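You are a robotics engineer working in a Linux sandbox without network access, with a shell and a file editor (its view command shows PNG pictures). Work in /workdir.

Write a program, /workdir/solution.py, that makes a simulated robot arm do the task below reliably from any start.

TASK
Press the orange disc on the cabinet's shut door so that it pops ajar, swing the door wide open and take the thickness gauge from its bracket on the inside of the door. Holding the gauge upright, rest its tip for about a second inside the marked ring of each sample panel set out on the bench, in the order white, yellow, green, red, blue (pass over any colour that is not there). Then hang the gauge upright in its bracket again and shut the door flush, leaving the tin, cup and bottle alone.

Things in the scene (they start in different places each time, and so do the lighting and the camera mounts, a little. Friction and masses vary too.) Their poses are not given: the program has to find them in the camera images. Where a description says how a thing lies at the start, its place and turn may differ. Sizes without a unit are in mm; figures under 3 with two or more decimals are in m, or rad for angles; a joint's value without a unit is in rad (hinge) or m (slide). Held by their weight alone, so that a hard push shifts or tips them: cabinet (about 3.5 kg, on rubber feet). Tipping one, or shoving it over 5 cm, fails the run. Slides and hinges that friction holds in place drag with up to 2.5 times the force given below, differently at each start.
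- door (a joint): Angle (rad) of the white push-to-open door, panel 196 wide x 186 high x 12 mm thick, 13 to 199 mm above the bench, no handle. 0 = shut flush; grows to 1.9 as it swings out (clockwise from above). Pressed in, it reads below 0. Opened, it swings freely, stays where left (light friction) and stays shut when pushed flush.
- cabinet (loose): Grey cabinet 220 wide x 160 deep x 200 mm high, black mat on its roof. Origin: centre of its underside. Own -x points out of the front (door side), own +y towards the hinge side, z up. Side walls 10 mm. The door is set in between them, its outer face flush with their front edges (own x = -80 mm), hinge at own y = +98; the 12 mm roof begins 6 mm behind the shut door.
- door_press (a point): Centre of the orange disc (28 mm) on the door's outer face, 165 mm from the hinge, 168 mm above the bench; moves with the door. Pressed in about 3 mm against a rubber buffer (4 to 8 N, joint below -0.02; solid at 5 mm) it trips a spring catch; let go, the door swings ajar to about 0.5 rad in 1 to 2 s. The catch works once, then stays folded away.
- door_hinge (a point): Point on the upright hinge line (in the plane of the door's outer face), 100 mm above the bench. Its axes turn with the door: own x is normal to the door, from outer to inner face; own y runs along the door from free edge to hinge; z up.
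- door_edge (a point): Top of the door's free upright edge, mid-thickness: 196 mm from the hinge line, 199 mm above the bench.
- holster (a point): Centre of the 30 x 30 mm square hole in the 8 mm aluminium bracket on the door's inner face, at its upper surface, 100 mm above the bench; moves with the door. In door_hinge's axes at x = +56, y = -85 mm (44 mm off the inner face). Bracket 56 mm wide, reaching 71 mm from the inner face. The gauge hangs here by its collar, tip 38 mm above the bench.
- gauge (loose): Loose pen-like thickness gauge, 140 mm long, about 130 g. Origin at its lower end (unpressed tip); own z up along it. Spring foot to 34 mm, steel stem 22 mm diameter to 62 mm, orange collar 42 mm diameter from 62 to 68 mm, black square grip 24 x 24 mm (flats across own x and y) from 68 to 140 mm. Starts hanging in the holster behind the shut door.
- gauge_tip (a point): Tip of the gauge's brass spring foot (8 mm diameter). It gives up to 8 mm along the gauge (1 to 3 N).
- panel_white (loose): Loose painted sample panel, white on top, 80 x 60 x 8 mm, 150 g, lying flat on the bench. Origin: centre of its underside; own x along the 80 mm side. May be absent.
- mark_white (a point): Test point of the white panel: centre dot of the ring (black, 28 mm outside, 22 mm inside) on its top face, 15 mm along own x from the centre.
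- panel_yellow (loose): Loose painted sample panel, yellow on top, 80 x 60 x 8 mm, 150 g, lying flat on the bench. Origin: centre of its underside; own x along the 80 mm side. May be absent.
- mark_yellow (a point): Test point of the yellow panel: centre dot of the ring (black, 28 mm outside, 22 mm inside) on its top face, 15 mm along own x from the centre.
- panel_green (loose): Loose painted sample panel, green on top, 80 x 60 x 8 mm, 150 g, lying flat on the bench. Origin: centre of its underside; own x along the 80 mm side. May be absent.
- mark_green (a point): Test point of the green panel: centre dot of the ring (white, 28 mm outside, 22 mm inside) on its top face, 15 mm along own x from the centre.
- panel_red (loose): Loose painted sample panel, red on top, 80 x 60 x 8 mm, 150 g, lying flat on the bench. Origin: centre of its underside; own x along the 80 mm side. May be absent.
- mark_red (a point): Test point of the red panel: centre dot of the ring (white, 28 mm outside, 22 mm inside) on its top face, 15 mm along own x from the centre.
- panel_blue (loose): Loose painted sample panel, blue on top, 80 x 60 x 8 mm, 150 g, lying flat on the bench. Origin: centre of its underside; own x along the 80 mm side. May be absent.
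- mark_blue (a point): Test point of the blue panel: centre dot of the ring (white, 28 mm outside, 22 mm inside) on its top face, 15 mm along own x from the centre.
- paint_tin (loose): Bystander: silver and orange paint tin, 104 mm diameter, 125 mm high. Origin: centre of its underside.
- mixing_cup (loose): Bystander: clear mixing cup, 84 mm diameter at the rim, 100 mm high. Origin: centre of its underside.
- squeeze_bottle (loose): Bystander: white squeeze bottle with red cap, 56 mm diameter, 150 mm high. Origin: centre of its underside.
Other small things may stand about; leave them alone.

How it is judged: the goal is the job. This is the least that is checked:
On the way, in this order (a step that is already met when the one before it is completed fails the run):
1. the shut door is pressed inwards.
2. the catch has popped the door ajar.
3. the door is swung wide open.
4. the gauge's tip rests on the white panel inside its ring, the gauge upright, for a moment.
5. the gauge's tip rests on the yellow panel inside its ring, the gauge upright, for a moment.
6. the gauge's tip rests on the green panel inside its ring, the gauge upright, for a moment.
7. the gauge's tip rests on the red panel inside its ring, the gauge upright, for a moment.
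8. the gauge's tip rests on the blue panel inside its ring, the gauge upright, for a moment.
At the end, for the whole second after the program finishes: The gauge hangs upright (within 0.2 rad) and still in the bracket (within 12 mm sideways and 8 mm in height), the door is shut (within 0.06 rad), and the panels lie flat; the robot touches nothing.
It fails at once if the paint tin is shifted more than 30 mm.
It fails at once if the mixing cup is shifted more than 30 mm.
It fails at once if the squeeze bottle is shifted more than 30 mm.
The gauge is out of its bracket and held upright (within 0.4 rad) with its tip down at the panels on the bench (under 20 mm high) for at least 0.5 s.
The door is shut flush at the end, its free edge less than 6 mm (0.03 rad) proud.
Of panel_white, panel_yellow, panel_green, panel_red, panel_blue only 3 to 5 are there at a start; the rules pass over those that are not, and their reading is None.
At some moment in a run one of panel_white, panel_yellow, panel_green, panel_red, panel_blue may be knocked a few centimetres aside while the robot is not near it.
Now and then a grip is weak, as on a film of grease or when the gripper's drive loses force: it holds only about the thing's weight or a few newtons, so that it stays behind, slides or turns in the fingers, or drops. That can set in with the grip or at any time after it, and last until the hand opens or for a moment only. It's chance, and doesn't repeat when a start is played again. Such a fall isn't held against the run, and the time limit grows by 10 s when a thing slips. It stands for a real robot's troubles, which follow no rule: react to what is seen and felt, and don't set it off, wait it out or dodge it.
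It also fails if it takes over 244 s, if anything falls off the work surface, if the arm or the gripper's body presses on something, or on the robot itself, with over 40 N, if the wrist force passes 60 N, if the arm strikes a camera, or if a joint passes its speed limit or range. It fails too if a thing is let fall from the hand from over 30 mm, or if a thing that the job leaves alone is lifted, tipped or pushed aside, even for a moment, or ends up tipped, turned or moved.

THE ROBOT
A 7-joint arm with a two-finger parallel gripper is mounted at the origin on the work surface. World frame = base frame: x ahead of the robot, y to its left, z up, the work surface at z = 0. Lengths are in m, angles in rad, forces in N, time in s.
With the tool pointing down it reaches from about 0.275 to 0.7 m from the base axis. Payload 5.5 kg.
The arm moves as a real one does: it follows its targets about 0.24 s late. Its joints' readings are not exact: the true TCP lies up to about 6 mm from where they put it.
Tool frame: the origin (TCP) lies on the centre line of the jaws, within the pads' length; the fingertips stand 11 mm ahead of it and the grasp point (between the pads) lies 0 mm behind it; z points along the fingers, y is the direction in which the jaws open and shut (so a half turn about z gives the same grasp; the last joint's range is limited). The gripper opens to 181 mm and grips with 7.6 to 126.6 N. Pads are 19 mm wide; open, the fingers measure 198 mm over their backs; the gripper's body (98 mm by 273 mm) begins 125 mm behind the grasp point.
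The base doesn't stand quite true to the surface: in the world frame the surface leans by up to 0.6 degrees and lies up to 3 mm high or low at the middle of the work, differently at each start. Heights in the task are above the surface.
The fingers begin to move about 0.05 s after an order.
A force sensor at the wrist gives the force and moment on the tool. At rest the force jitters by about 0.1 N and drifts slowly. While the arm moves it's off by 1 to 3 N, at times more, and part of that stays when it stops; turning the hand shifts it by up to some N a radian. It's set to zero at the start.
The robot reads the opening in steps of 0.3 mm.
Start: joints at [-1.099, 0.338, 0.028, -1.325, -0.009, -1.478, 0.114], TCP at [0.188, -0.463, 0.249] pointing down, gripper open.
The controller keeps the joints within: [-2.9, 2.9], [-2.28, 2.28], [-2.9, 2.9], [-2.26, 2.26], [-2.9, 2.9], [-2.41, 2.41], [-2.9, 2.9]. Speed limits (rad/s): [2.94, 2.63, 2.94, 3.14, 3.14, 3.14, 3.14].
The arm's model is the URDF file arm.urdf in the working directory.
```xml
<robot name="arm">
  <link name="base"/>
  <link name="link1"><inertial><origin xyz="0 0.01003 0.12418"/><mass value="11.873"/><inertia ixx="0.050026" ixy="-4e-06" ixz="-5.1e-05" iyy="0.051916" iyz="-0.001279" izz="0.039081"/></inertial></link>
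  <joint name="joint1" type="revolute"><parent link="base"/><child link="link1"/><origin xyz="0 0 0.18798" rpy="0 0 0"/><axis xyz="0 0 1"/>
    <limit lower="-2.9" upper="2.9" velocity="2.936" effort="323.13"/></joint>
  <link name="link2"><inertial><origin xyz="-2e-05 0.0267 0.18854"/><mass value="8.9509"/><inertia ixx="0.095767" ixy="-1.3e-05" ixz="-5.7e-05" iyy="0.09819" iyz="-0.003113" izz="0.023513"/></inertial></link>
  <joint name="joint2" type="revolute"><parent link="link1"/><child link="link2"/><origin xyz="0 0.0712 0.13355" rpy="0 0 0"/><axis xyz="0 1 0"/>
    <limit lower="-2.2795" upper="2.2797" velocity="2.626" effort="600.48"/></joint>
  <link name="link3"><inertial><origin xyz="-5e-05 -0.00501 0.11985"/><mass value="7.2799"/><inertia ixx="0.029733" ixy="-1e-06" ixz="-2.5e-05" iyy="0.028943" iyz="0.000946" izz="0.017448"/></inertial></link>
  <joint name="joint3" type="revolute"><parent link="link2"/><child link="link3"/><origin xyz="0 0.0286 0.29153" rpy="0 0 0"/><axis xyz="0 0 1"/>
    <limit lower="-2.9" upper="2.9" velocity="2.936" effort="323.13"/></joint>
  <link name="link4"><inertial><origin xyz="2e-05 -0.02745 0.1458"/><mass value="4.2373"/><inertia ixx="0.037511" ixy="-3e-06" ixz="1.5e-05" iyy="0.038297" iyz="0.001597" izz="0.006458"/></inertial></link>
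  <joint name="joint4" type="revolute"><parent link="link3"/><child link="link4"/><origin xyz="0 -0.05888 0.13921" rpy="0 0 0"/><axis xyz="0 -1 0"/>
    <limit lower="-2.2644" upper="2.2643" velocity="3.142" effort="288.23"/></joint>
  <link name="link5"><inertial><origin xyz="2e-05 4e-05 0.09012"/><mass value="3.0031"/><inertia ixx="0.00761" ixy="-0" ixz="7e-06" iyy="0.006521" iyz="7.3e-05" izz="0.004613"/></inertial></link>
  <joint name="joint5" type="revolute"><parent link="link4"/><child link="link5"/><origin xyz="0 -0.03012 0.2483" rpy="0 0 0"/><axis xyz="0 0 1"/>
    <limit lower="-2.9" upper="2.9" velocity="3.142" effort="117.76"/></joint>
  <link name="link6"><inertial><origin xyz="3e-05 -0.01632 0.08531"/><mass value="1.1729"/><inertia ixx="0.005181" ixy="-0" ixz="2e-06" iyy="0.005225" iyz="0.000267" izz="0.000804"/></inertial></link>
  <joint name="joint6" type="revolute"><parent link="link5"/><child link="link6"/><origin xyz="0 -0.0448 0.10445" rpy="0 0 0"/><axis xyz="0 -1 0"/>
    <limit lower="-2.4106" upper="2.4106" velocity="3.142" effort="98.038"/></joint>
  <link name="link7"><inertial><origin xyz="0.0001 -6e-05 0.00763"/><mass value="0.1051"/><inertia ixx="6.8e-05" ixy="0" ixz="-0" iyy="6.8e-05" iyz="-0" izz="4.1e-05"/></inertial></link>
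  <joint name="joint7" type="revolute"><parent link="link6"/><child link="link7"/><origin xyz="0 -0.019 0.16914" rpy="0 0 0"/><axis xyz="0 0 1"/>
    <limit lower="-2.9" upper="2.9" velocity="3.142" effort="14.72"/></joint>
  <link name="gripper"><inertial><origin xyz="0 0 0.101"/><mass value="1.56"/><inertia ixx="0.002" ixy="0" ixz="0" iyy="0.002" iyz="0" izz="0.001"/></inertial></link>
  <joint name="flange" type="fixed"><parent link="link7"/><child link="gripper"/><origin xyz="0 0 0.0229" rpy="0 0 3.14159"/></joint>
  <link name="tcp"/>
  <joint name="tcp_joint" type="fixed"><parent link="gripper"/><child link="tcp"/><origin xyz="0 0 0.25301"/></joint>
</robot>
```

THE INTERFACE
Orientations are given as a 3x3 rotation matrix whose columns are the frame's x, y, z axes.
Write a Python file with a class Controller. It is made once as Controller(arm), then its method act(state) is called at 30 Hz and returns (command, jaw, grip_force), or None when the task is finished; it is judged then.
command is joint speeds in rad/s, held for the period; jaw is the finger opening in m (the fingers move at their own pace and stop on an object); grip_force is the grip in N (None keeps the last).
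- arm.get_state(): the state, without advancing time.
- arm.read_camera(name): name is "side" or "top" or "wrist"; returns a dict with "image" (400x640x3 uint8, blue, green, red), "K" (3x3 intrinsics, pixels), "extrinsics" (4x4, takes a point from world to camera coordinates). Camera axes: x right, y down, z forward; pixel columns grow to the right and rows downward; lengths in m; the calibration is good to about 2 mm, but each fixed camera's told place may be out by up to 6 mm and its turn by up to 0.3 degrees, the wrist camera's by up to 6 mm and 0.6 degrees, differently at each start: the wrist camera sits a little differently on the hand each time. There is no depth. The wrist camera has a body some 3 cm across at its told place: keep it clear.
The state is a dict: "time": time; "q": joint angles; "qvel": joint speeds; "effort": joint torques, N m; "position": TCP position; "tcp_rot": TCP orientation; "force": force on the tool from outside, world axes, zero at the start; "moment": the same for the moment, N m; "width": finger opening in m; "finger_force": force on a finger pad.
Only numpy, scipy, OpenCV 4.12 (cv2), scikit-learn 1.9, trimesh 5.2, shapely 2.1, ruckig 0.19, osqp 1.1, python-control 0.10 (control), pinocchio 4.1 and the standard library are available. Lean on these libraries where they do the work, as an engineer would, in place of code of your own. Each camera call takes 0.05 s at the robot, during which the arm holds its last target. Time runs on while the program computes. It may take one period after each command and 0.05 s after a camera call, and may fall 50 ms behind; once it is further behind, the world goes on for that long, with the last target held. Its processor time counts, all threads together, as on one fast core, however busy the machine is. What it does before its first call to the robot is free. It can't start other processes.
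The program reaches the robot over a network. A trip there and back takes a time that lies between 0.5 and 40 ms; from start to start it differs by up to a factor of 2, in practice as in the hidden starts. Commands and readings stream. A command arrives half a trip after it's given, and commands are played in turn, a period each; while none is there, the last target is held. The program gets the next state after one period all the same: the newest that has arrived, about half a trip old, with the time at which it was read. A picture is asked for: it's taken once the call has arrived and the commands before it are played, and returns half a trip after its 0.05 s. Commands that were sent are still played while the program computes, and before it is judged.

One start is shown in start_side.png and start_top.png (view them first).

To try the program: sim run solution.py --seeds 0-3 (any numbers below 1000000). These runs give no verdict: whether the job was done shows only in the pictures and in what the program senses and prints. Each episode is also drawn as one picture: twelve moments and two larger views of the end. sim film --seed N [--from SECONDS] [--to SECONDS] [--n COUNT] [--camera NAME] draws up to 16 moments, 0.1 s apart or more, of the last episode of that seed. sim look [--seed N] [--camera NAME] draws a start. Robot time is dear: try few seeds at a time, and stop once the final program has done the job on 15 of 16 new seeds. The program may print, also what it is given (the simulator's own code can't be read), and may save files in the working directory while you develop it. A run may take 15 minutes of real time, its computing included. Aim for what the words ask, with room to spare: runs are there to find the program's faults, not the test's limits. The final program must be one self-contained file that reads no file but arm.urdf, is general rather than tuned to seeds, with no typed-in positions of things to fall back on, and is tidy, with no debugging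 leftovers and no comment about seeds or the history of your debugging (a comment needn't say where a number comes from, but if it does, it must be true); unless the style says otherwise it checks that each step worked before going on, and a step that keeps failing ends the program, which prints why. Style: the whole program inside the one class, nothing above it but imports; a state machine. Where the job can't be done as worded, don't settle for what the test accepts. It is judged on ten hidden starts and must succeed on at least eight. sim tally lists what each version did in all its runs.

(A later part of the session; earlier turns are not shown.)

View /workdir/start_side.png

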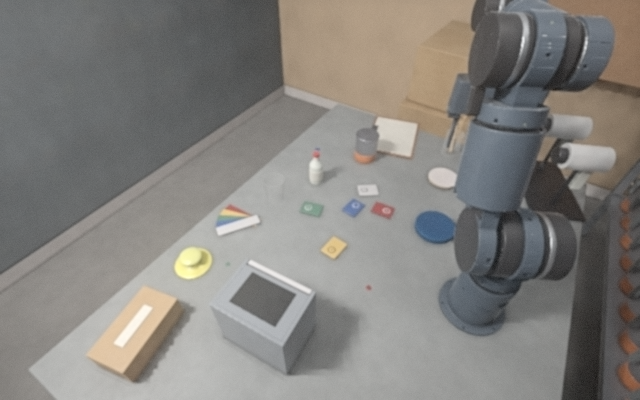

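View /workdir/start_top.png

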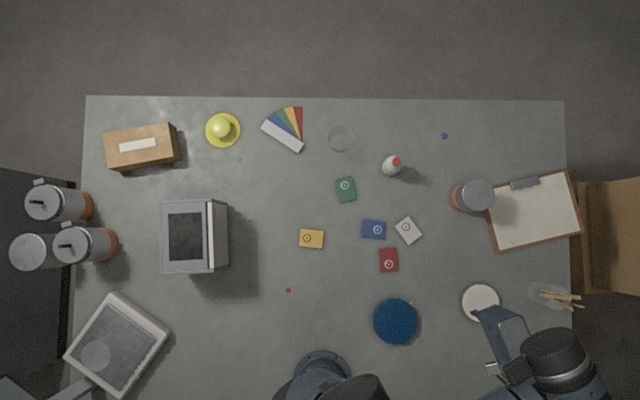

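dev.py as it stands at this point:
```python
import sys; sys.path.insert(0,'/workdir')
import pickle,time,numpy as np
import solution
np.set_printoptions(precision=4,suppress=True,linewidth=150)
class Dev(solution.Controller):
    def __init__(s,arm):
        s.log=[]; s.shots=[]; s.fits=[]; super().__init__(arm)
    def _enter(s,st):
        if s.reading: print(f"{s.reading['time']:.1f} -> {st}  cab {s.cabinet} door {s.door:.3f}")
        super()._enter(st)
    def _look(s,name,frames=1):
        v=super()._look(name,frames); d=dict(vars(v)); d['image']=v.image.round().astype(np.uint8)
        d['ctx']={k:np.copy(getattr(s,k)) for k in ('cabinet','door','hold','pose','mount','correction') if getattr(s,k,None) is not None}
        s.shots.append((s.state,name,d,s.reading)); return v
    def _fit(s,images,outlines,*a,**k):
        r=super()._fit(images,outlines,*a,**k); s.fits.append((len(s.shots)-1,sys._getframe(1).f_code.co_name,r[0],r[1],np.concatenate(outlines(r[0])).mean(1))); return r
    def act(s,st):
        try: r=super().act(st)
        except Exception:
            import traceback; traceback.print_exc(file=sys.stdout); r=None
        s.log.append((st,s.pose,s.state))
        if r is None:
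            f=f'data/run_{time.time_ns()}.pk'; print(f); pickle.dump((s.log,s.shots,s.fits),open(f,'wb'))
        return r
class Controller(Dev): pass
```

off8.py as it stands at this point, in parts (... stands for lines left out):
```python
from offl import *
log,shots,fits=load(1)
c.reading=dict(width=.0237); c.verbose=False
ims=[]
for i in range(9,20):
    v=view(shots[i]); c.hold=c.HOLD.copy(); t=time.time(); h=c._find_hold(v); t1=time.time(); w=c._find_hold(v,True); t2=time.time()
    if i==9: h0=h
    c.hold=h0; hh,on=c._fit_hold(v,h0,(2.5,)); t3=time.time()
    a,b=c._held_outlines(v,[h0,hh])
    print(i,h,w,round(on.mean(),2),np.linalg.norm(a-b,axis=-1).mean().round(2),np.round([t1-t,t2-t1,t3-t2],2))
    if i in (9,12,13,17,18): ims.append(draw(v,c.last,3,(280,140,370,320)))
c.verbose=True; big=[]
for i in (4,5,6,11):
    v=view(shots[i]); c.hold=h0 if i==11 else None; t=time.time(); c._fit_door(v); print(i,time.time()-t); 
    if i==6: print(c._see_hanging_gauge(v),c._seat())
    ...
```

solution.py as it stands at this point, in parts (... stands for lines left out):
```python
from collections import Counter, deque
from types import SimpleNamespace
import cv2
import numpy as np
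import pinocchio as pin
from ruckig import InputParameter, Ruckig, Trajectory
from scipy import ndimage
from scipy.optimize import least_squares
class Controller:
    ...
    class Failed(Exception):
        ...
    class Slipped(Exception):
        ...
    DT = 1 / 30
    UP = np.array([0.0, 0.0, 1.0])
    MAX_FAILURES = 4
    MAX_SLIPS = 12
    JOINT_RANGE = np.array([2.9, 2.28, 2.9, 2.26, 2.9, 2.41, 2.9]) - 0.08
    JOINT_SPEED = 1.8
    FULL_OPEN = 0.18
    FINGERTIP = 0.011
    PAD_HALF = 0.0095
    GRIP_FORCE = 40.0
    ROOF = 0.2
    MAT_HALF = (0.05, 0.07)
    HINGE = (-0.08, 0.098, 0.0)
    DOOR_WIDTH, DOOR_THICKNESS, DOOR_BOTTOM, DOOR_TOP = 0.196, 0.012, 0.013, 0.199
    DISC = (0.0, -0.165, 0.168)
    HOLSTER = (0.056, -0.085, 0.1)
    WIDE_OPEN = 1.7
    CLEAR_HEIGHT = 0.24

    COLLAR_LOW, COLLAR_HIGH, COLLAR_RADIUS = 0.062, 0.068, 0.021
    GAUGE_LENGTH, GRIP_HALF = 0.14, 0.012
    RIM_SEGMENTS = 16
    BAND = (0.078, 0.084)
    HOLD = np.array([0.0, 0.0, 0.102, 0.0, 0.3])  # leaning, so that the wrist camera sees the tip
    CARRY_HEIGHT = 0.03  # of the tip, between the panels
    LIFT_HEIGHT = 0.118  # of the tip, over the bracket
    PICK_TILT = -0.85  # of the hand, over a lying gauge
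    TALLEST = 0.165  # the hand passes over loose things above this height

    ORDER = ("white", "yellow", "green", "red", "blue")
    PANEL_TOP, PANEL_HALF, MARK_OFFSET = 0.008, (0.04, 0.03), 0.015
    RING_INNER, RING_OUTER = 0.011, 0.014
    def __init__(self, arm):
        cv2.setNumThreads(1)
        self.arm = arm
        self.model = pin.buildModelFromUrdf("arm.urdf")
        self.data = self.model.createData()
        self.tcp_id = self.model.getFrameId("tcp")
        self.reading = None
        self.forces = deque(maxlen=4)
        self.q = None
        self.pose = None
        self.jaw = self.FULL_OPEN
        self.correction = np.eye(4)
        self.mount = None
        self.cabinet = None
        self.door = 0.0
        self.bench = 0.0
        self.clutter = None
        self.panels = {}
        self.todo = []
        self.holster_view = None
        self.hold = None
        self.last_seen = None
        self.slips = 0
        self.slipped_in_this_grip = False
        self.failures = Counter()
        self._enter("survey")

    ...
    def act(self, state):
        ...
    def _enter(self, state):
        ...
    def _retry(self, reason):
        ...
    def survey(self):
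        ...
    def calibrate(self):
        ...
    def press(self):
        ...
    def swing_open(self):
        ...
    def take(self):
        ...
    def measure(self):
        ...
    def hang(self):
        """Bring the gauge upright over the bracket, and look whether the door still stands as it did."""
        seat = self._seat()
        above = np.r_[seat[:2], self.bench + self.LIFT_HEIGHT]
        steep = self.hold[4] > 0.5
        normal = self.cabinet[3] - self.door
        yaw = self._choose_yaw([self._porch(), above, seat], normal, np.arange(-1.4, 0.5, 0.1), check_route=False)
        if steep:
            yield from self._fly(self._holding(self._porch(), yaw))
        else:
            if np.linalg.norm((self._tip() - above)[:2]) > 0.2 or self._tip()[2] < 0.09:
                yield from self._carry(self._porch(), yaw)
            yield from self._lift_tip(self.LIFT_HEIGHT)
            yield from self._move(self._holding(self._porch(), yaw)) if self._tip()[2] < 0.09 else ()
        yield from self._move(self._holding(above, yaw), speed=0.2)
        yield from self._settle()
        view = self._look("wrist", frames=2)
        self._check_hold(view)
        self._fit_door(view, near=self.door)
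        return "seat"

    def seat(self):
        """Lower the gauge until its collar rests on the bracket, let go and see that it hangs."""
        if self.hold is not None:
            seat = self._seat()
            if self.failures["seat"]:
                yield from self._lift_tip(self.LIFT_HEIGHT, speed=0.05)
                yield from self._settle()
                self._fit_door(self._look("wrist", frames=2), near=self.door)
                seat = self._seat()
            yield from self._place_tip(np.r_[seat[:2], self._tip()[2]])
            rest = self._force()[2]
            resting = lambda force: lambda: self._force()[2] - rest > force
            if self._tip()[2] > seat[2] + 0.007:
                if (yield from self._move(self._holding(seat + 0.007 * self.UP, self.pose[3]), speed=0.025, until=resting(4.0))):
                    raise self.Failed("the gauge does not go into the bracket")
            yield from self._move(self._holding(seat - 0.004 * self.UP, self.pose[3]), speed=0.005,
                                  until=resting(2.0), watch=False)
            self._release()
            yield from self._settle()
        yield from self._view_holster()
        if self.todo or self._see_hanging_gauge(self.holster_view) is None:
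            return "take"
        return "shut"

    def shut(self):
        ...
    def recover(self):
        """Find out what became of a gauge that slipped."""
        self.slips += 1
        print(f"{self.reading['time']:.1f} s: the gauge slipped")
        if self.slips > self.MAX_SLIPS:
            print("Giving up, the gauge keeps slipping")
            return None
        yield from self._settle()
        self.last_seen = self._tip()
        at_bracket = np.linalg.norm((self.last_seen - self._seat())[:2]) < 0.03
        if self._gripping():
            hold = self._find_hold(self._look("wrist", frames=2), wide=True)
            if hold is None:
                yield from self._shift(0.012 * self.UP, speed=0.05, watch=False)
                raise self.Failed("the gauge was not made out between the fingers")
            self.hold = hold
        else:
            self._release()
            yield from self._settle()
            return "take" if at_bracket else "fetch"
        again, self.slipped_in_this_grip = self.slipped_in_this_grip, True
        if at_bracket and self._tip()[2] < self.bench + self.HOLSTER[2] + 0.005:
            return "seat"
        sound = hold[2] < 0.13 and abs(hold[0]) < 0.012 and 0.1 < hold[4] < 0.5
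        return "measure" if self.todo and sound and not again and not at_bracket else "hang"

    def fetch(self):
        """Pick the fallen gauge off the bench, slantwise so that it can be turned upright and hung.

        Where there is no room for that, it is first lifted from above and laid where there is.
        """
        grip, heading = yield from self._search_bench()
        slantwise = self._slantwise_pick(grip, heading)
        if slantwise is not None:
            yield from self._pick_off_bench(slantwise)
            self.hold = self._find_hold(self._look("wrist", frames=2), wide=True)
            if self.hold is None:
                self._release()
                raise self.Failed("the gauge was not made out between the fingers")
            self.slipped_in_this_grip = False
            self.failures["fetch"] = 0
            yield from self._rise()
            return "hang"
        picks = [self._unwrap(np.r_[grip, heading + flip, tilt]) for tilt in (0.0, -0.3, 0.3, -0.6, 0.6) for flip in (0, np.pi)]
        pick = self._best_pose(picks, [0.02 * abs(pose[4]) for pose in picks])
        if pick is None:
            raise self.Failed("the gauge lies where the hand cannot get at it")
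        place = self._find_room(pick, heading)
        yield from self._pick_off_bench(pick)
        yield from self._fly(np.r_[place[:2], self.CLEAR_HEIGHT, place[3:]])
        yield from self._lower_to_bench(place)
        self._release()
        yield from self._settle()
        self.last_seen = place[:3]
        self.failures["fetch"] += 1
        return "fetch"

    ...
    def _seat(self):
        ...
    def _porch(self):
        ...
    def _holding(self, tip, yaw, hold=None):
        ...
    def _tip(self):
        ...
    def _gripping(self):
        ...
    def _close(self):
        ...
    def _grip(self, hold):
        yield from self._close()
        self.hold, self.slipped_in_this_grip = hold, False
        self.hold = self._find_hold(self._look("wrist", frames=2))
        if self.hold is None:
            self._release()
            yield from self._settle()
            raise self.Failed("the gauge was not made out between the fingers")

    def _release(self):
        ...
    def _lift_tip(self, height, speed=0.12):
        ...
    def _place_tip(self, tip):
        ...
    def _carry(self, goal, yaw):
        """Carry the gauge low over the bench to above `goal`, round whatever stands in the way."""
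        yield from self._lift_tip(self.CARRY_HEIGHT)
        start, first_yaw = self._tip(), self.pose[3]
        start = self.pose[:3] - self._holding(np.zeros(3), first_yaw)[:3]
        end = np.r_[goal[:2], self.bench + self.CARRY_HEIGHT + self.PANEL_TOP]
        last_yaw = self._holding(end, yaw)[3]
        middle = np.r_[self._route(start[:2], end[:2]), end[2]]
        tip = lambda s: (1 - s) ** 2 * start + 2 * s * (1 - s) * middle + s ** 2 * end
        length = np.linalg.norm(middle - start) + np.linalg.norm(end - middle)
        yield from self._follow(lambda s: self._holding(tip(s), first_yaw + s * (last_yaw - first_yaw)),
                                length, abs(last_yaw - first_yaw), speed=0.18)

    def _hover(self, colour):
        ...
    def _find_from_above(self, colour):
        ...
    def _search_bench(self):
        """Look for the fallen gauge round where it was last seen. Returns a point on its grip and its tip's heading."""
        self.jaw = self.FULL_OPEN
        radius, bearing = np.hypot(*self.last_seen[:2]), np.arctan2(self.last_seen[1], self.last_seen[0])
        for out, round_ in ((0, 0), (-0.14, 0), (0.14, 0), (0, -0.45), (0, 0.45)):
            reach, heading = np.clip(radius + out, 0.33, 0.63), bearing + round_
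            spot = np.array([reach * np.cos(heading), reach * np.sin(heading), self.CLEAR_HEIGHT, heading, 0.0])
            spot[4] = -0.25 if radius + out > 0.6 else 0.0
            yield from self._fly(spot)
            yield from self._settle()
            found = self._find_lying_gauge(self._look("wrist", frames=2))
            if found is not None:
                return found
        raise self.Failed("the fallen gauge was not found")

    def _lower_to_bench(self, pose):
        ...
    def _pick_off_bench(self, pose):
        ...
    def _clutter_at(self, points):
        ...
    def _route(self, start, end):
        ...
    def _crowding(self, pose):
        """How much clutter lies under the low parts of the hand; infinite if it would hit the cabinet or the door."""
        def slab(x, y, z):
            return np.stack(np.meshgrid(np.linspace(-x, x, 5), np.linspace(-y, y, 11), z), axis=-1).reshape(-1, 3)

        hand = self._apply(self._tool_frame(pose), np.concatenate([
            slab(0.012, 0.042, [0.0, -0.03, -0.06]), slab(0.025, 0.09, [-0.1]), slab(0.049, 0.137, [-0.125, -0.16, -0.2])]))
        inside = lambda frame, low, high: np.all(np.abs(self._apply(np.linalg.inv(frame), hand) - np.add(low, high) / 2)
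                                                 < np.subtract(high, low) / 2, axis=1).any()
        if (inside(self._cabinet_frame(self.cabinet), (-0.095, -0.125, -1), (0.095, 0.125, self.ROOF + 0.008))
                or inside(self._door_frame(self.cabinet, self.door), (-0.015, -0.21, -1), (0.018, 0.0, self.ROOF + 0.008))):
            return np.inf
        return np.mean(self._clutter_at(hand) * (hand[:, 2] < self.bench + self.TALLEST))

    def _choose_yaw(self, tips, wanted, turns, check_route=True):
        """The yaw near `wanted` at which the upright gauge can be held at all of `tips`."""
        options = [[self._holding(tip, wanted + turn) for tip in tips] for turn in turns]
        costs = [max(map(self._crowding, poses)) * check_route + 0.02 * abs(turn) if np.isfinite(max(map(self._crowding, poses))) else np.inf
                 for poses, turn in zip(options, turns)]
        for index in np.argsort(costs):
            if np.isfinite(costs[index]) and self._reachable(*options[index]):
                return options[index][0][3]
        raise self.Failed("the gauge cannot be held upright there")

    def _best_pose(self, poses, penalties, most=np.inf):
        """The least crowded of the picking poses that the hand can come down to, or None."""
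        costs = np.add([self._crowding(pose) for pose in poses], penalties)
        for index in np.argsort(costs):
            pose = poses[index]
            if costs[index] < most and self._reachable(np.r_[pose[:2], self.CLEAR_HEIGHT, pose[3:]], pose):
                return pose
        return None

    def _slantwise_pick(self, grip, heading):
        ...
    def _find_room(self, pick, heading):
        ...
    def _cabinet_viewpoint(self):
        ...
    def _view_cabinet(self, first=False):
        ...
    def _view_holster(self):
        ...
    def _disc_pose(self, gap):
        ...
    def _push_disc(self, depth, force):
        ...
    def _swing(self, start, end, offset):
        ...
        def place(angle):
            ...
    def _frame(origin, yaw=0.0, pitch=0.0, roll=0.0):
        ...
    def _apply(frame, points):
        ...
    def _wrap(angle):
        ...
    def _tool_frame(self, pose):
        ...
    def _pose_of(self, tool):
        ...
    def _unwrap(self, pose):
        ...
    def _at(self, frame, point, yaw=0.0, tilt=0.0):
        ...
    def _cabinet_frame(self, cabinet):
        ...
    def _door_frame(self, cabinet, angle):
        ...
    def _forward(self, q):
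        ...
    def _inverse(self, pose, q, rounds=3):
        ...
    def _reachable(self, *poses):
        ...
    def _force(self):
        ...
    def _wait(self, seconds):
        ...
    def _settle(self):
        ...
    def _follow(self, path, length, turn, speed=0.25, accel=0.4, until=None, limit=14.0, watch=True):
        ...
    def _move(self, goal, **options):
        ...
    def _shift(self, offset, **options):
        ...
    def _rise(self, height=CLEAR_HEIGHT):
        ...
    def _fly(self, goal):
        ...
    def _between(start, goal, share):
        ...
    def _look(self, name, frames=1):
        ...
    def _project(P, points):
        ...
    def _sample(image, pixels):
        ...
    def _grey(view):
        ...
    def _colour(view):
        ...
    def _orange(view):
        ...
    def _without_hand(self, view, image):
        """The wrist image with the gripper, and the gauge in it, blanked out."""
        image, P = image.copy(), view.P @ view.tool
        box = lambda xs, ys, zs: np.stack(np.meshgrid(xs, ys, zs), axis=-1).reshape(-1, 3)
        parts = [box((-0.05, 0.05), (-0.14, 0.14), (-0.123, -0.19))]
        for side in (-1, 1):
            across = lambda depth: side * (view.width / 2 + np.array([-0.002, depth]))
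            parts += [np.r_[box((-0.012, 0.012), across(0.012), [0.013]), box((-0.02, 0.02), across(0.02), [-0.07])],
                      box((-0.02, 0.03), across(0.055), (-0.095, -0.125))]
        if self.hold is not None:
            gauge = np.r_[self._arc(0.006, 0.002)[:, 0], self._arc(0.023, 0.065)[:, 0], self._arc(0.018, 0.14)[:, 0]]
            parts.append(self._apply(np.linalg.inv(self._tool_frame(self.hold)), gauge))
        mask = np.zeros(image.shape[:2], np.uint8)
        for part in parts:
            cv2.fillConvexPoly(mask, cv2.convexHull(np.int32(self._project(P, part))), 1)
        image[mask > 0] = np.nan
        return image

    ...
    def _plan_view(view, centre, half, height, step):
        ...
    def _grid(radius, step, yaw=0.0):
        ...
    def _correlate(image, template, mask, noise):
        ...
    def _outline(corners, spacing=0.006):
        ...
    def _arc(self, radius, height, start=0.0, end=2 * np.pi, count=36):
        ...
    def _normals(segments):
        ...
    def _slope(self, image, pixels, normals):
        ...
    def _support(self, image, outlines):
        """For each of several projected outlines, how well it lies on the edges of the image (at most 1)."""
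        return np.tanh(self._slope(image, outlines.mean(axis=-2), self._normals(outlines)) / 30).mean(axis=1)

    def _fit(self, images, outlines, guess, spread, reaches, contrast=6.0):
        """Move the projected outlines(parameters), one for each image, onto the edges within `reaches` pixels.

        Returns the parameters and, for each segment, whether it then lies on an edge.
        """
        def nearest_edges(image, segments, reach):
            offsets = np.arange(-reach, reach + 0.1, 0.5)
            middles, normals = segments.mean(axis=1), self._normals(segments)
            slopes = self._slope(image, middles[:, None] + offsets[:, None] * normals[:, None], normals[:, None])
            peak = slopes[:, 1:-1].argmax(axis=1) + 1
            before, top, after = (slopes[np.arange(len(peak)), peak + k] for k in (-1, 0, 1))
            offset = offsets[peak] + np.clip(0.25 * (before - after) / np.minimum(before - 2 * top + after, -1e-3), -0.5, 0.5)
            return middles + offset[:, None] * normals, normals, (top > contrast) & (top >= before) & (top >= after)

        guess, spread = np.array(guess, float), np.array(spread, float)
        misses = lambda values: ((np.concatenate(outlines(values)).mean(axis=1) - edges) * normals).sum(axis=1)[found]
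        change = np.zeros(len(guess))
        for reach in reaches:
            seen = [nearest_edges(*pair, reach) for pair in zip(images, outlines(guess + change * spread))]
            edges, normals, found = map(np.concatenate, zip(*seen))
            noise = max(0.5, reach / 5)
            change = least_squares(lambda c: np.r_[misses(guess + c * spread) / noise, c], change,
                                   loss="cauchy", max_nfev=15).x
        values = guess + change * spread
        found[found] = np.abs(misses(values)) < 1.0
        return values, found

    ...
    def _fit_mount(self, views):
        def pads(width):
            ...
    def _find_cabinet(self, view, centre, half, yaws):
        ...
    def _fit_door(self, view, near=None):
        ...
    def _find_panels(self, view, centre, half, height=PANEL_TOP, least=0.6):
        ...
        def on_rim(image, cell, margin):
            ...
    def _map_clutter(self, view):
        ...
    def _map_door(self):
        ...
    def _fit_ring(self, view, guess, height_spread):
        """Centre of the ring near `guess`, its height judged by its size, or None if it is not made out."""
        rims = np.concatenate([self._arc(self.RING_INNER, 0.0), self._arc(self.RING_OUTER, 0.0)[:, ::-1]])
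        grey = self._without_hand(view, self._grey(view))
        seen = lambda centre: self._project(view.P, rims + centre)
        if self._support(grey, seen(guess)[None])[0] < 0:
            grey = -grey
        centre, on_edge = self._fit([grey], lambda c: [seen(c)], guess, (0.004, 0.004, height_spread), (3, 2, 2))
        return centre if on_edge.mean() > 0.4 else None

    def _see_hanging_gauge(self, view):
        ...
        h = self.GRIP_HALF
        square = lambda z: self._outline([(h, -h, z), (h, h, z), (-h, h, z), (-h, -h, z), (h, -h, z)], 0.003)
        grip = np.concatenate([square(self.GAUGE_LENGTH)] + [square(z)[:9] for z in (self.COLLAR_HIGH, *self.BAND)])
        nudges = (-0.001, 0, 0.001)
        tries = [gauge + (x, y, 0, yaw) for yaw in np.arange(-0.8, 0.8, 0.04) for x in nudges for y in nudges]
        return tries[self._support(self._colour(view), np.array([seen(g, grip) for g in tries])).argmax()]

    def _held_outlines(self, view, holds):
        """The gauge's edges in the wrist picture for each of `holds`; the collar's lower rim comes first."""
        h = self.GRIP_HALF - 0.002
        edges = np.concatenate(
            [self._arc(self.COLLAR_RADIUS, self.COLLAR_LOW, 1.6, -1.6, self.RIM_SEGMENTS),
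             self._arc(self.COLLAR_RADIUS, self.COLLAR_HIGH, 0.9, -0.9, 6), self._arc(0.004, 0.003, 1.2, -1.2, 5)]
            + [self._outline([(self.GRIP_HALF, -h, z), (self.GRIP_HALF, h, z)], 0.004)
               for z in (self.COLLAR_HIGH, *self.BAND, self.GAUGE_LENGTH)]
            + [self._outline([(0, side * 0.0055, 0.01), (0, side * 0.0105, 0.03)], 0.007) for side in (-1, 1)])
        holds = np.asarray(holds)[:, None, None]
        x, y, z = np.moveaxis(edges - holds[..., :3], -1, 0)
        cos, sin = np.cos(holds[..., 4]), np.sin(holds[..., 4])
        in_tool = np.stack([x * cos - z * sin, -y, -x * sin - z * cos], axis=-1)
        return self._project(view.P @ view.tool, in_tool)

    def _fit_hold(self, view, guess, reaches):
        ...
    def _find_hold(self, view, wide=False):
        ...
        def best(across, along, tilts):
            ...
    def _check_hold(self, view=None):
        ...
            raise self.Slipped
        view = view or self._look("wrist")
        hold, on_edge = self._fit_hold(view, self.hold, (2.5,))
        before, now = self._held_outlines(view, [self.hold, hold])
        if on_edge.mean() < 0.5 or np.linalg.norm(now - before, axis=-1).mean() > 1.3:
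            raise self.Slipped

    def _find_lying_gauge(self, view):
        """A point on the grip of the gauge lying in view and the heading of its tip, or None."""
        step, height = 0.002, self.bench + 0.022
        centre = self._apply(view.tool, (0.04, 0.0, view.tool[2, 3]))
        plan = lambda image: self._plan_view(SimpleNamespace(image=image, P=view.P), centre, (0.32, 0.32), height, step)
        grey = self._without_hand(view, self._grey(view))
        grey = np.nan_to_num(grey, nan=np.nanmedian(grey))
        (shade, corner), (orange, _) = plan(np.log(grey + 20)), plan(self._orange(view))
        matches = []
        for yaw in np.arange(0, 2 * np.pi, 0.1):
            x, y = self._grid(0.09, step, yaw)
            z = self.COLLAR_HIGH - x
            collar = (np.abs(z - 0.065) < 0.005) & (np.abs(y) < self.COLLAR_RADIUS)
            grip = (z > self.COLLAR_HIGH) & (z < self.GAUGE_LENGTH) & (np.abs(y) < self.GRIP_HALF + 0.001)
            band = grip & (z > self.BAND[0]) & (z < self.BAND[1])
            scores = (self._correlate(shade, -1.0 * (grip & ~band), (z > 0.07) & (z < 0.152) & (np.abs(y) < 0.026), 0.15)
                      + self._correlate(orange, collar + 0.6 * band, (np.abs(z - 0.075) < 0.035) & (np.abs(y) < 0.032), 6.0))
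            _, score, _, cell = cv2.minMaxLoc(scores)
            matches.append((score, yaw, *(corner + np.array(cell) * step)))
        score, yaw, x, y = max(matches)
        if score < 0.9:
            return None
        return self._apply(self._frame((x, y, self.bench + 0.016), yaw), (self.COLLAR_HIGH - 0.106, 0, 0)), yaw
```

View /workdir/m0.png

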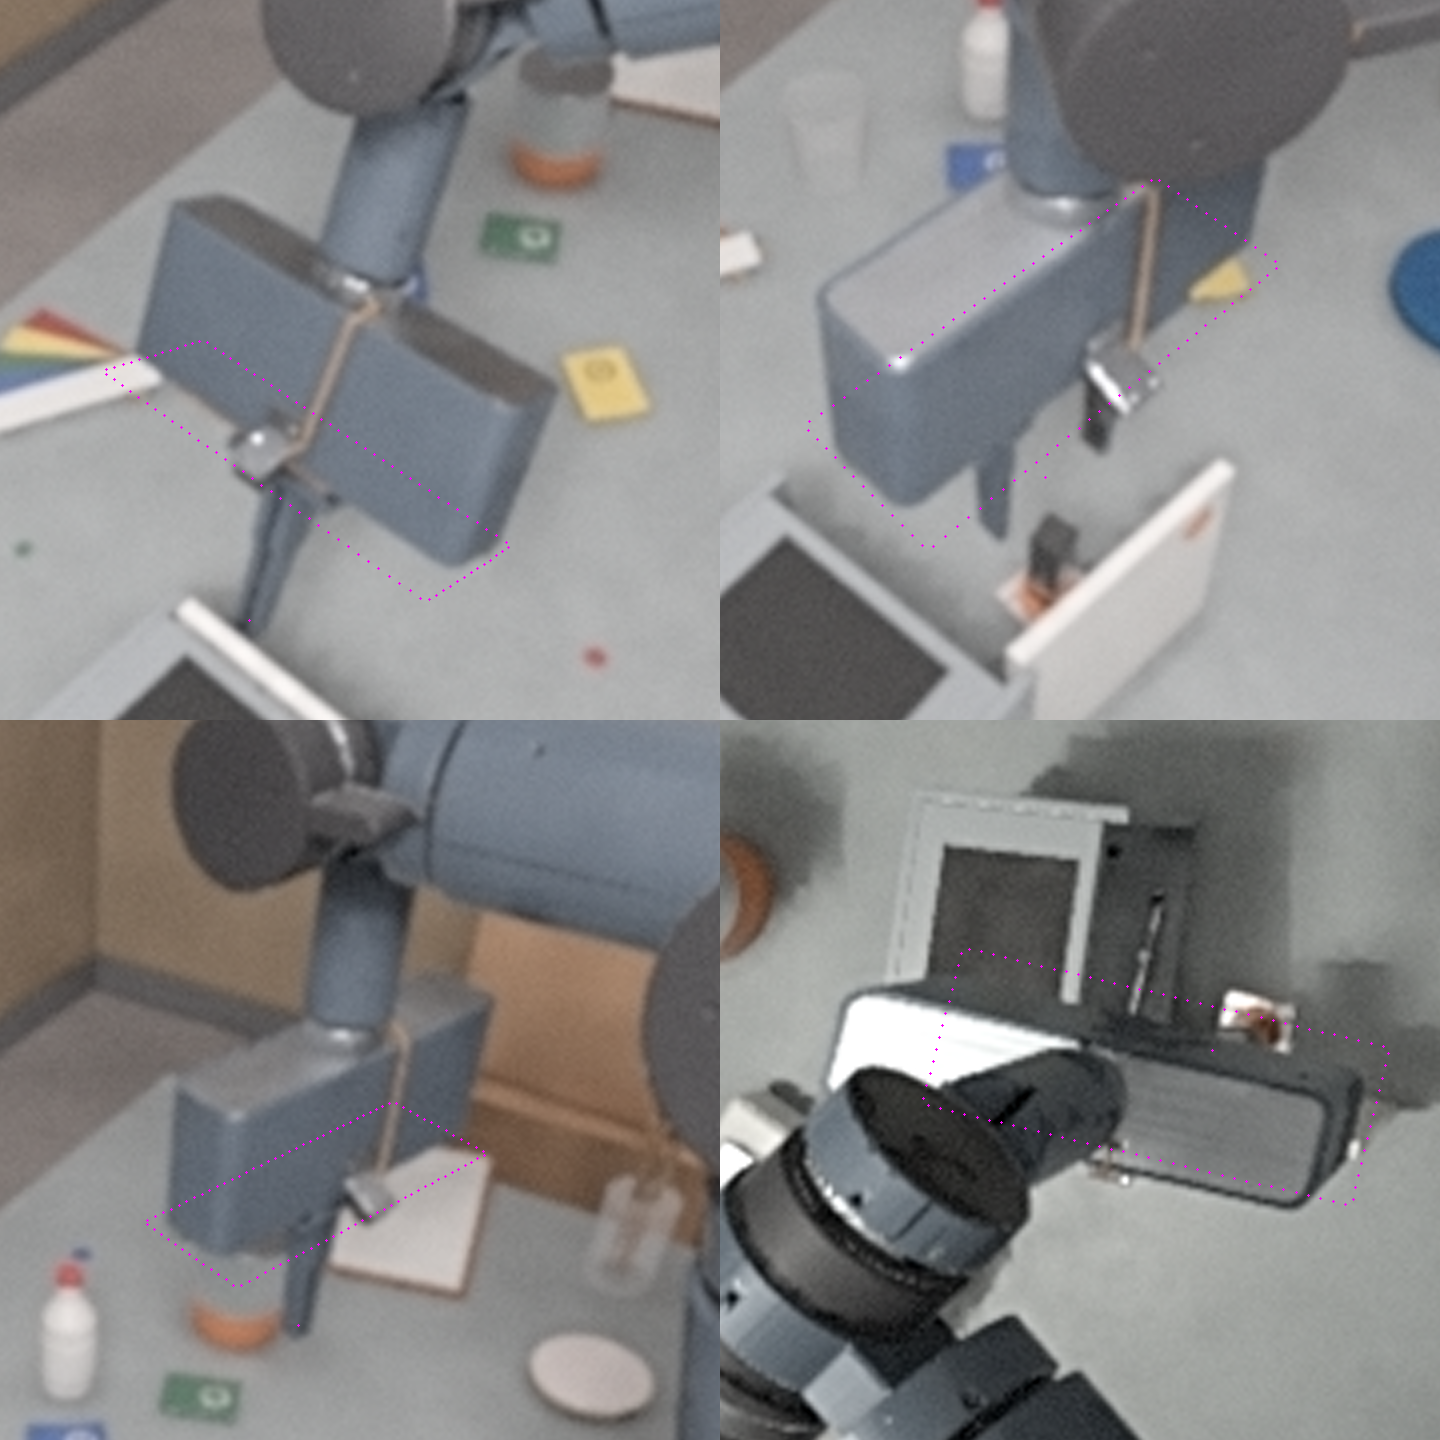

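```bash
cd /workdir; cat > ed.py <<'E'
s=open('solution.py').read()
def rep(a,b):
    global s
    assert s.count(a)>=1,a
    s=s.replace(a,b)
def between(a,b,new):
    global s
    i=s.index(a); j=s.index(b,i) if b else len(s)
    s=s[:i]+new+s[j:]
def save(): open('solution.py','w').write(s)
E
python - <<'E'
from ed import *
rep("box((-0.05, 0.05), (-0.14, 0.14), (-0.123, -0.19))","box((-0.032, 0.032), (-0.14, 0.14), (-0.14, -0.19))")
rep("box((-0.02, 0.02), across(0.02), [-0.07])","box((-0.016, 0.016), across(0.02), [-0.065])")
rep("box((-0.02, 0.03), across(0.055), (-0.095, -0.125))]","np.r_[box((-0.016, 0.016), across(0.022), [-0.06]), box((-0.016, 0.016), across(0.025), [-0.12])],\n                      box((-0.026, 0.026), across(0.058), (-0.12, -0.14))]")
rep("slab(0.012, 0.042, [0.0, -0.03, -0.06]), slab(0.025, 0.09, [-0.1]), slab(0.049, 0.137, [-0.125, -0.16, -0.2])]))",
    "slab(0.012, 0.042, [0.0, -0.04, -0.08]), slab(0.033, 0.137, [-0.125, -0.16, -0.2]),\n            slab(0.01, 0.025, [-0.125]) - [0.06, 0, 0]]))")
rep("    RIM_SEGMENTS = 16\n    BAND = (0.078, 0.084)","    BAND = (0.079, 0.085)")
between("    def _held_outlines","    def _find_lying_gauge",'''    def _held_edges(self):
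        """The held gauge's edges: the collar's rim, the ends (tip and top), and the steps of the grip's markings."""
        h = self.GRIP_HALF
        across = lambda z, sense: self._outline([(h, -0.009 * sense, z), (h, 0.009 * sense, z)], 0.004)
        return (self._arc(self.COLLAR_RADIUS, self.COLLAR_LOW, 1.7, -1.7, 18),
                np.concatenate([self._arc(0.004, 0.004, 1.2, -1.2, 5), across(self.GAUGE_LENGTH, 1)]),
                np.concatenate([across(self.COLLAR_HIGH, 1), across(self.BAND[0], -1), across(self.BAND[1], 1)]))

    def _held_outlines(self, view, holds, edges):
        """Edges of the gauge as the wrist camera sees them, for each of `holds`."""
        holds = np.asarray(holds)[:, None, None]
        x, y, z = np.moveaxis(edges - holds[..., :3], -1, 0)
        cos, sin = np.cos(holds[..., 4]), np.sin(holds[..., 4])
        return self._project(view.P @ view.tool, np.stack([x * cos - z * sin, -y, -x * sin - z * cos], axis=-1))

    def _fit_hold(self, view, guess, reaches, slide=0.003):
        colour = self._colour(view)
        outlines = lambda hold: [self._held_outlines(view, [hold], edges)[0] for edges in self.held_edges]
        return self._fit([colour, colour, colour[..., 2].copy()], outlines, guess, (0.003, 0.001, slide, 1e-3, 0.03), reaches)

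    def _find_hold(self, view, expected=None):
        """How the gauge sits between the pads, about as `expected` or else anywhere; None if it is not made out."""
        rim, ends, steps = self.held_edges
        colour, orange = self._colour(view), self._orange(view)
        red = colour[..., 2].copy()

        def score(holds, with_ends):
            support = lambda image, edges: self._support(image, self._held_outlines(view, holds, edges))
            total = support(colour, rim) + support(orange, rim) + 2 * support(red, steps)
            return total + support(colour, ends) / 2 if with_ends else total

        def best(across, along, tilts):
            holds = np.stack(np.meshgrid(across, [0.0], along, [0.0], tilts), axis=-1).reshape(-1, 5)
            return holds[score(holds, False).argmax()]

        if expected is None:
            hold = best(np.arange(-0.02, 0.0201, 0.0006), np.arange(0.08, 0.152, 0.005), np.arange(-0.2, 1.35, 0.1))
            turns = np.arange(-0.15, 0.151, 0.01)
        else:
            hold = best(np.arange(-0.006, 0.0061, 0.0004), [expected[2]], [expected[4]])
            turns = np.arange(-0.04, 0.041, 0.01)
        foot = np.array([self.GRIP_HALF, 0.0, self.COLLAR_HIGH])
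        holds = np.array([np.r_[self._apply(self._frame(foot, 0.0, turn), hold[:3] - foot), 0.0, hold[4] + turn] for turn in turns])
        hold, on_edge = self._fit_hold(view, holds[score(holds, True).argmax()], (2, 2, 1.5), 0.008 if expected is None else 0.0005)
        return hold if on_edge.mean() > 0.55 else None

    def _check_hold(self, view=None):
        """Raise Slipped unless the gauge still sits in the fingers as it did."""
        if not self._gripping():
            raise self.Slipped
        view = view or self._look("wrist")
        hold, on_edge = self._fit_hold(view, self.hold, (2.5,))
        before, now = self._held_outlines(view, [self.hold, hold], self.held_edges[2])
        if on_edge.mean() < 0.5 or np.linalg.norm(now - before, axis=-1).mean() > 1.3:
            raise self.Slipped

''')
rep('''        self.hold = None
        self.last_seen''','''        self.hold = None
        self.held_edges = self._held_edges()
        self.last_seen''')
rep('frames=2), wide=True)','frames=2))')
rep('''        self.hold, self.slipped_in_this_grip = hold, False
        self.hold = self._find_hold(self._look("wrist", frames=2))''','''        self.slipped_in_this_grip = False
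        self.hold = self._find_hold(self._look("wrist", frames=2), hold)''')
rep('''        return np.tanh(self._slope(image, outlines.mean(axis=-2), self._normals(outlines)) / 30).mean(axis=1)''',
'''        return np.tanh(self._slope(image, outlines.mean(axis=-2), self._normals(outlines)) / 30).mean(axis=1)''')
save()
E
sed -i 's/h=c._find_hold(v);/h=c._find_hold(v,c.HOLD);/; s/_find_hold(v,True)/_find_hold(v)/; s/c._held_outlines(v,\[h0,hh\])/c._held_outlines(v,[h0,hh],c.held_edges[2])/' off8.py; python off8.py
```

View /workdir/m1.png

```text
9 [ 0.0023 -0.0002  0.1021  0.      0.3168] [-0.0001 -0.0002  0.0984 -0.      0.3113] 0.77 0.21 [0.19 1.06 0.04]
10 [ 0.0027 -0.0003  0.1023  0.      0.3353] [ 0.0004 -0.0003  0.0988  0.      0.3302] 0.81 0.18 [0.19 0.94 0.05]
11 [ 0.0007 -0.0002  0.0996  0.      0.309 ] [ 0.0001 -0.0002  0.0988  0.      0.307 ] 0.88 0.12 [0.16 0.98 0.04]
12 [-0.0007 -0.0003  0.0977  0.      0.3044] [-0.0009 -0.0003  0.0974  0.      0.3036] 0.95 0.17 [0.14 0.83 0.03]
13 [ 0.0019 -0.0002  0.1022  0.      0.2999] [ 0.0034 -0.0001  0.1043  0.      0.307 ] 0.86 0.17 [0.11 0.92 0.04]
14 [ 0.0018 -0.0002  0.1018  0.      0.2935] [-0.002  -0.0004  0.096   0.      0.2705] 0.72 0.08 [0.17 0.83 0.04]
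15 [ 0.0023 -0.0003  0.1019  0.      0.313 ] [ 0.0015 -0.0003  0.1007  0.      0.3099] 0.88 0.26 [0.09 0.86 0.02]
16 [ 0.0022 -0.0002  0.1019  0.      0.3158] [ 0.0004 -0.0001  0.0993  0.      0.3029] 0.81 0.29 [0.11 0.9  0.04]
17 [ 0.0004 -0.0001  0.0991  0.      0.3085] [ 0.0001 -0.0001  0.0987  0.      0.3074] 0.88 0.4 [0.13 0.9  0.05]
18 [-0.0013 -0.0001  0.0966 -0.      0.2994] [-0.0017 -0.0001  0.0961  0.      0.2982] 0.86 0.36 [0.14 0.77 0.03]
19 [-0.0009 -0.0003  0.0973  0.      0.3041] [-0.0011 -0.0003  0.097   0.      0.3031] 0.95 0.19 [0.13 0.78 0.05]
  fit [ 0.4636  0.3479 -0.0039  1.6792] 82 82
  fit [ 0.4637  0.3479 -0.0038  1.6796  0.0003] 192 193
4 0.16605925559997559
  fit [ 0.4636  0.348  -0.004   1.6794] 82 82
  fit [ 0.4636  0.3481 -0.0042  1.6784  0.5064] 190 193
5 0.18828487396240234
  fit [ 0.4622  0.3472 -0.0045  1.6785] 50 82
  fit [ 0.4621  0.3475 -0.0051  1.6791  1.6851] 169 275
6 0.1950373649597168
  fit [ 0.4291  0.172   0.033  -0.006 ] 35 36
[ 0.4291  0.172   0.033  -0.166 ] [0.4288 0.1721 0.0329]
  fit [ 0.4622  0.3472 -0.0045  1.6785] 50 82
  fit [ 0.462   0.3475 -0.0051  1.6791  1.685 ] 169 275
  fit [ 0.4619  0.3476 -0.0044  1.6795] 43 82
  fit [ 0.4622  0.3482 -0.0051  1.6817  1.6939] 139 275
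11 0.27161216735839844
  fit [ 0.4619  0.3476 -0.0044  1.6796] 43 82
  fit [ 0.4624  0.3482 -0.0051  1.6813  1.6944] 138 275
white [ 0.542 -0.016  0.003  0.4  ] [ 0.5419 -0.0152  0.0014] [ 0.5418 -0.0153  0.0014] [ 0.5424 -0.0186 -0.0019]
green [ 0.416 -0.196  0.003  5.4  ] [ 0.4164 -0.195   0.0021] None [ 0.4165 -0.1983 -0.0023]
red [ 0.54  -0.36   0.003  2.2  ] [ 0.5392 -0.3605  0.0033] [ 0.539  -0.3607  0.0033] [ 0.5384 -0.3623 -0.003 ]
```

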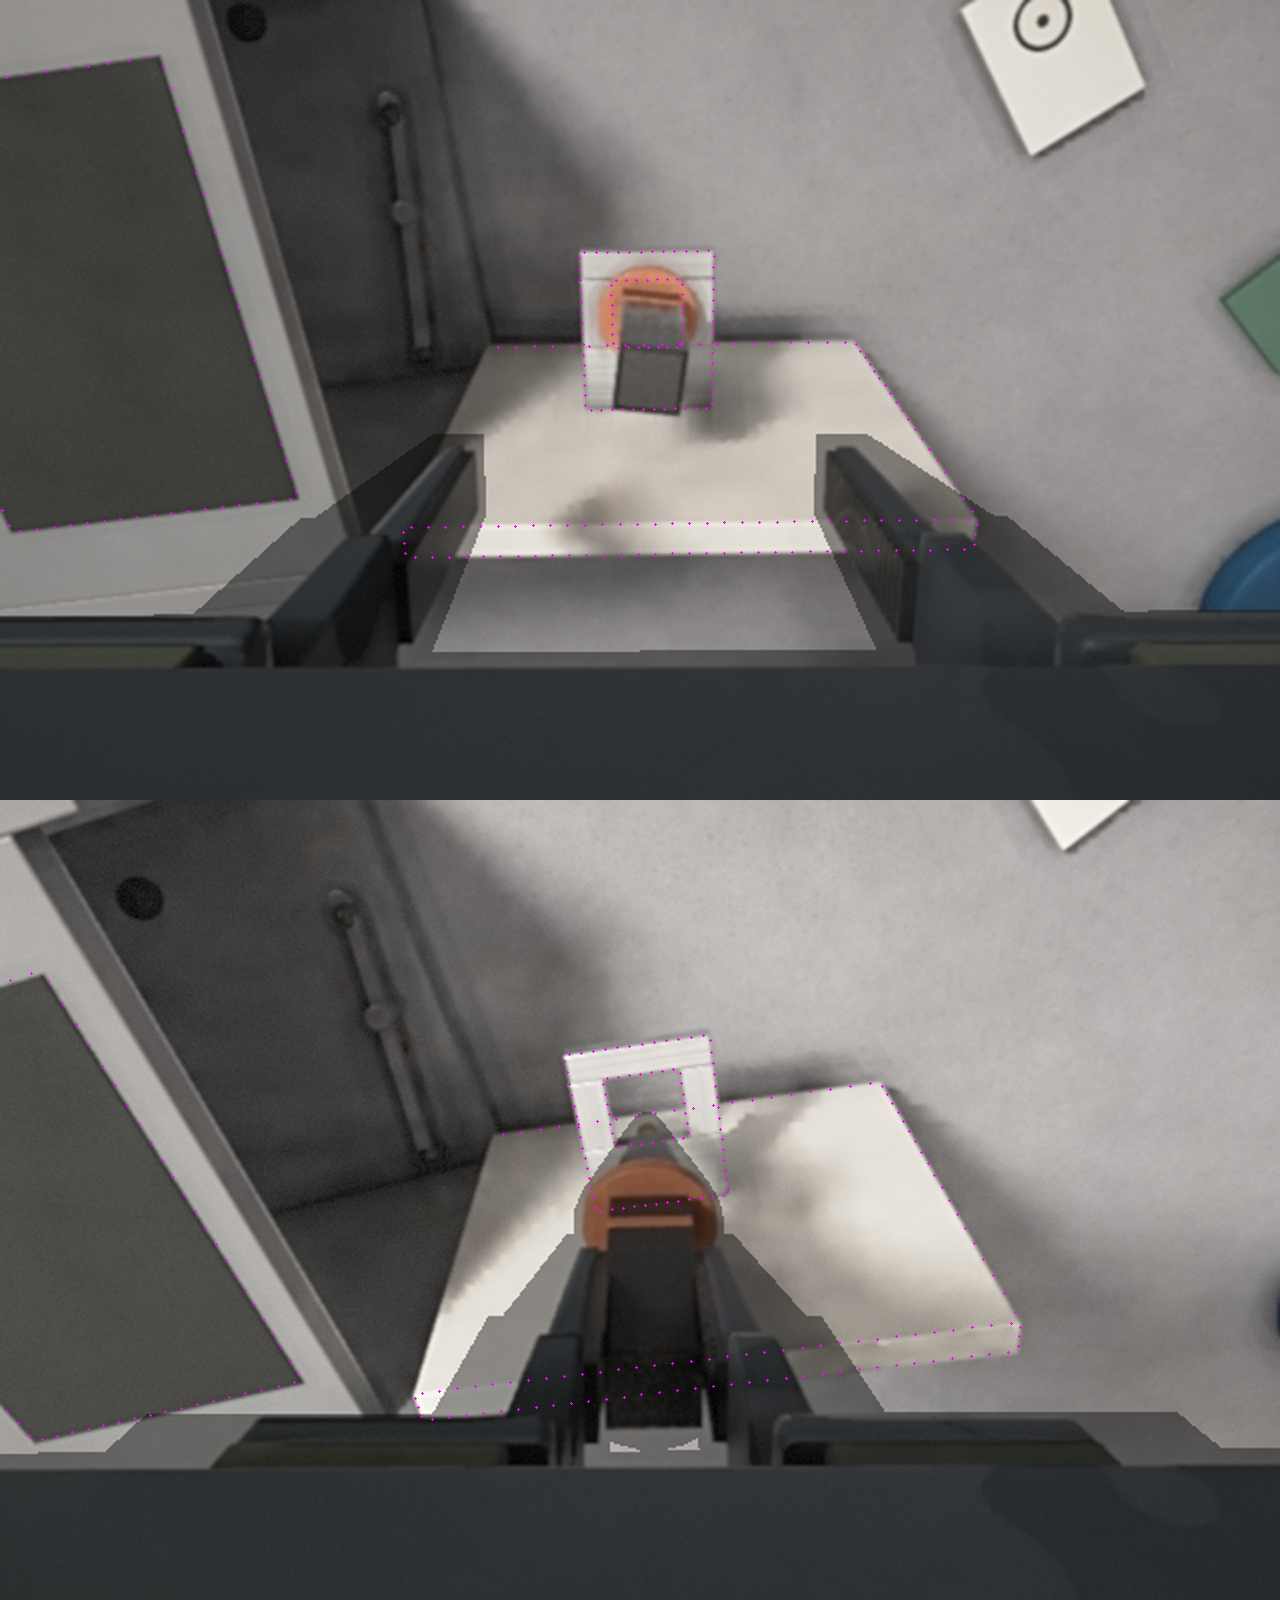

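```bash
cd /workdir; python - <<'E'
from ed import *
rep('''            change = least_squares(lambda c: np.r_[misses(guess + c * spread) / noise, c], change,
                                   loss="cauchy", max_nfev=15).x
''','''            change = least_squares(lambda c: np.r_[cauchy(misses(guess + c * spread) / noise), c], change, max_nfev=15).x
''')
rep('''        change = np.zeros(len(guess))
''','''        cauchy = lambda miss: np.sign(miss) * np.sqrt(np.log1p(miss ** 2))
        change = np.zeros(len(guess))
''')
rep("self._arc(self.COLLAR_RADIUS, self.COLLAR_LOW, 1.7, -1.7, 18)","self._arc(self.COLLAR_RADIUS + 0.0002, self.COLLAR_LOW, 1.7, -1.7, 18)")
rep("def _fit_hold(self, view, guess, reaches, slide=0.003):","def _fit_hold(self, view, guess, reaches, slide=0.003, turn=0.03):")
rep("(0.003, 0.001, slide, 1e-3, 0.03), reaches)","(0.003, 0.001, slide, 1e-3, turn), reaches)")
between("        def score(holds, with_ends):","    def _check_hold",'''        support = lambda image, holds, edges: self._support(image, self._held_outlines(view, holds, edges))
        score = lambda holds: support(colour, holds, rim) + support(orange, holds, rim) + 2 * support(red, holds, steps)

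        def best(across, along, tilts):
            holds = np.stack(np.meshgrid(across, [0.0], along, [0.0], tilts), axis=-1).reshape(-1, 5)
            return holds[score(holds).argmax()]

        if expected is not None:
            hold = best(np.arange(-0.006, 0.0061, 0.0004), [expected[2]], [expected[4]])
            hold, on_edge = self._fit_hold(view, hold, (2, 1.5), slide=0.0005, turn=0.003)
        else:
            hold = best(np.arange(-0.02, 0.0201, 0.0006), np.arange(0.08, 0.152, 0.005), np.arange(-0.2, 1.35, 0.1))
            pivot = np.array([self.GRIP_HALF, 0.0, self.COLLAR_HIGH])
            holds = np.array([np.r_[self._apply(self._frame(pivot, 0.0, turn), hold[:3] - pivot), 0.0, hold[4] + turn]
                              for turn in np.arange(-0.15, 0.151, 0.01)])
            hold = holds[(score(holds) + support(colour, holds, ends) / 2).argmax()]
            hold, on_edge = self._fit_hold(view, hold, (2, 2, 1.5), slide=0.008)
        return hold if on_edge.mean() > 0.55 else None

''')
rep("red = colour[..., 2].copy()\n\n        support","red = colour[..., 2].copy()\n        support")
rep("return centre if on_edge.mean() > 0.4 else None","return centre if on_edge.mean() > 0.3 else None")
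between("        seat = self._seat()\n        above =","        yield from self._move(self._holding(above, yaw), speed=0.2)",'''        self.bench = self.cabinet[2]
        seat, porch = self._seat(), self._porch()
        above = np.r_[seat[:2], porch[2]]
        slantwise = not -0.1 < self.hold[4] < 0.5 or abs(self.pose[4] - self.hold[4]) > 0.6
        if slantwise:
            yield from self._rise()
            inward = self.pose[:2] * min(1.0, 0.55 / np.hypot(*self.pose[:2]))
            yield from self._move(np.r_[inward, self.pose[2:4], 0.0])
        yaw = self._choose_yaw([porch, above, seat], self.cabinet[3] - self.door, np.arange(-1.4, 0.5, 0.1))
        if slantwise:
            yield from self._move(self._holding(porch, yaw))
        elif np.linalg.norm((self._tip() - seat)[:2]) > 0.16:
            yield from self._carry(porch, yaw)
        yield from self._lift_tip(self.LIFT_HEIGHT)
''')
rep('''            self.failures["fetch"] = 0
            yield from self._rise()
''','''            self.failures["fetch"] = 0
''')
between("    def _choose_yaw","        for index in np.argsort(costs):",'''    def _choose_yaw(self, tips, wanted, turns):
        """A yaw near `wanted` at which the gauge can be held upright at all of `tips`, with most room at the first."""
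        options = [[self._holding(tip, wanted + turn) for tip in tips] for turn in turns]
        crowding = np.array([[self._crowding(pose) for pose in poses] for poses in options])
        costs = np.where(np.isfinite(crowding).all(axis=1), crowding[:, 0] + 0.02 * np.abs(turns), np.inf)
''')
rep("start, first_yaw = self._tip(), self.pose[3]\n","first_yaw = self.pose[3]\n")
rep("seat[2] + 0.007:","seat[2] + 0.009:"); rep("seat + 0.007 * self.UP","seat + 0.009 * self.UP"); rep("seat - 0.004 * self.UP","seat - 0.007 * self.UP")
save()
E
sim run dev.py --seeds 4-5
```

```text
seed 4: ran (130.32 s, 0.63 s of it while the program computed)
  peaks (forces smoothed over 0.04 s; joint_speed as a share of its limit): {'wrist_N': 9.66, 'joint_speed': 0.31}
  printed:
    0.1 -> calibrate  cab [0.504 0.428 0.    1.44 ] door 0.000
    9.5 -> press  cab [0.5074 0.4247 0.001  1.4761] door 0.001
    20.7 -> swing_open  cab [0.5074 0.4246 0.0013 1.4767] door 0.508
    33.5 -> take  cab [0.506  0.4241 0.0012 1.4758] door 1.694
    41.9 -> measure  cab [0.506  0.4241 0.0012 1.4758] door 1.694
    51.3 -> measure  cab [0.506  0.4241 0.0012 1.4758] door 1.694
    59.8 -> measure  cab [0.506  0.4241 0.0012 1.4758] door 1.694
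    68.7 -> measure  cab [0.506  0.4241 0.0012 1.4758] door 1.694
    78.6 -> measure  cab [0.506  0.4241 0.0012 1.4758] door 1.694
    86.8 -> hang  cab [0.506  0.4241 0.0012 1.4758] door 1.694
    93.5 -> seat  cab [0.5062 0.4236 0.0022 1.4725] door 1.696
    103.6 -> shut  cab [0.5061 0.424  0.0011 1.4763] door 1.701
    Done: the panels are gauged, the gauge hangs in its bracket and the door is shut.
    128.8 -> None  cab [0.5073 0.4247 0.0011 1.4761] door 0.000
    data/run_1799218884115655051.pk
seed 5: ran (117.18 s, 1.16 s of it while the program computed)
  peaks (forces smoothed over 0.04 s; joint_speed as a share of its limit): {'wrist_N': 9.6, 'joint_speed': 0.24}
  printed:
    0.1 -> calibrate  cab [0.464 0.444 0.    1.6  ] door 0.000
    9.9 -> press  cab [0.4654 0.4382 0.0007 1.5564] door -0.003
    21.6 -> swing_open  cab [0.4655 0.4382 0.0005 1.5542] door 0.503
    34.2 -> take  cab [0.4642 0.4378 0.0004 1.5527] door 1.686
    42.9 -> measure  cab [0.4642 0.4378 0.0004 1.5527] door 1.686
    51.1 -> measure  cab [0.4642 0.4378 0.0004 1.5527] door 1.686
    53.4 -> recover  cab [0.4642 0.4378 0.0004 1.5527] door 1.686
    53.4 s: the gauge slipped
    54.4 -> measure  cab [0.4642 0.4378 0.0004 1.5527] door 1.686
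    61.1 -> measure  cab [0.4642 0.4378 0.0004 1.5527] door 1.686
    71.8 -> hang  cab [0.4642 0.4378 0.0004 1.5527] door 1.686
    80.4 -> seat  cab [ 0.4623  0.4389 -0.001   1.5623] door 1.703
    90.0 -> shut  cab [0.4641 0.4378 0.0003 1.5526] door 1.698
    Done: the panels are gauged, the gauge hangs in its bracket and the door is shut.
    115.6 -> None  cab [0.4655 0.4381 0.0006 1.5571] door -0.003
    data/run_1799218846937395486.pk
seed 4 drawn, picture: /workdir/pics/film_6_4.png
seed 5 drawn, picture: /workdir/pics/film_6_5.png
2 run
```

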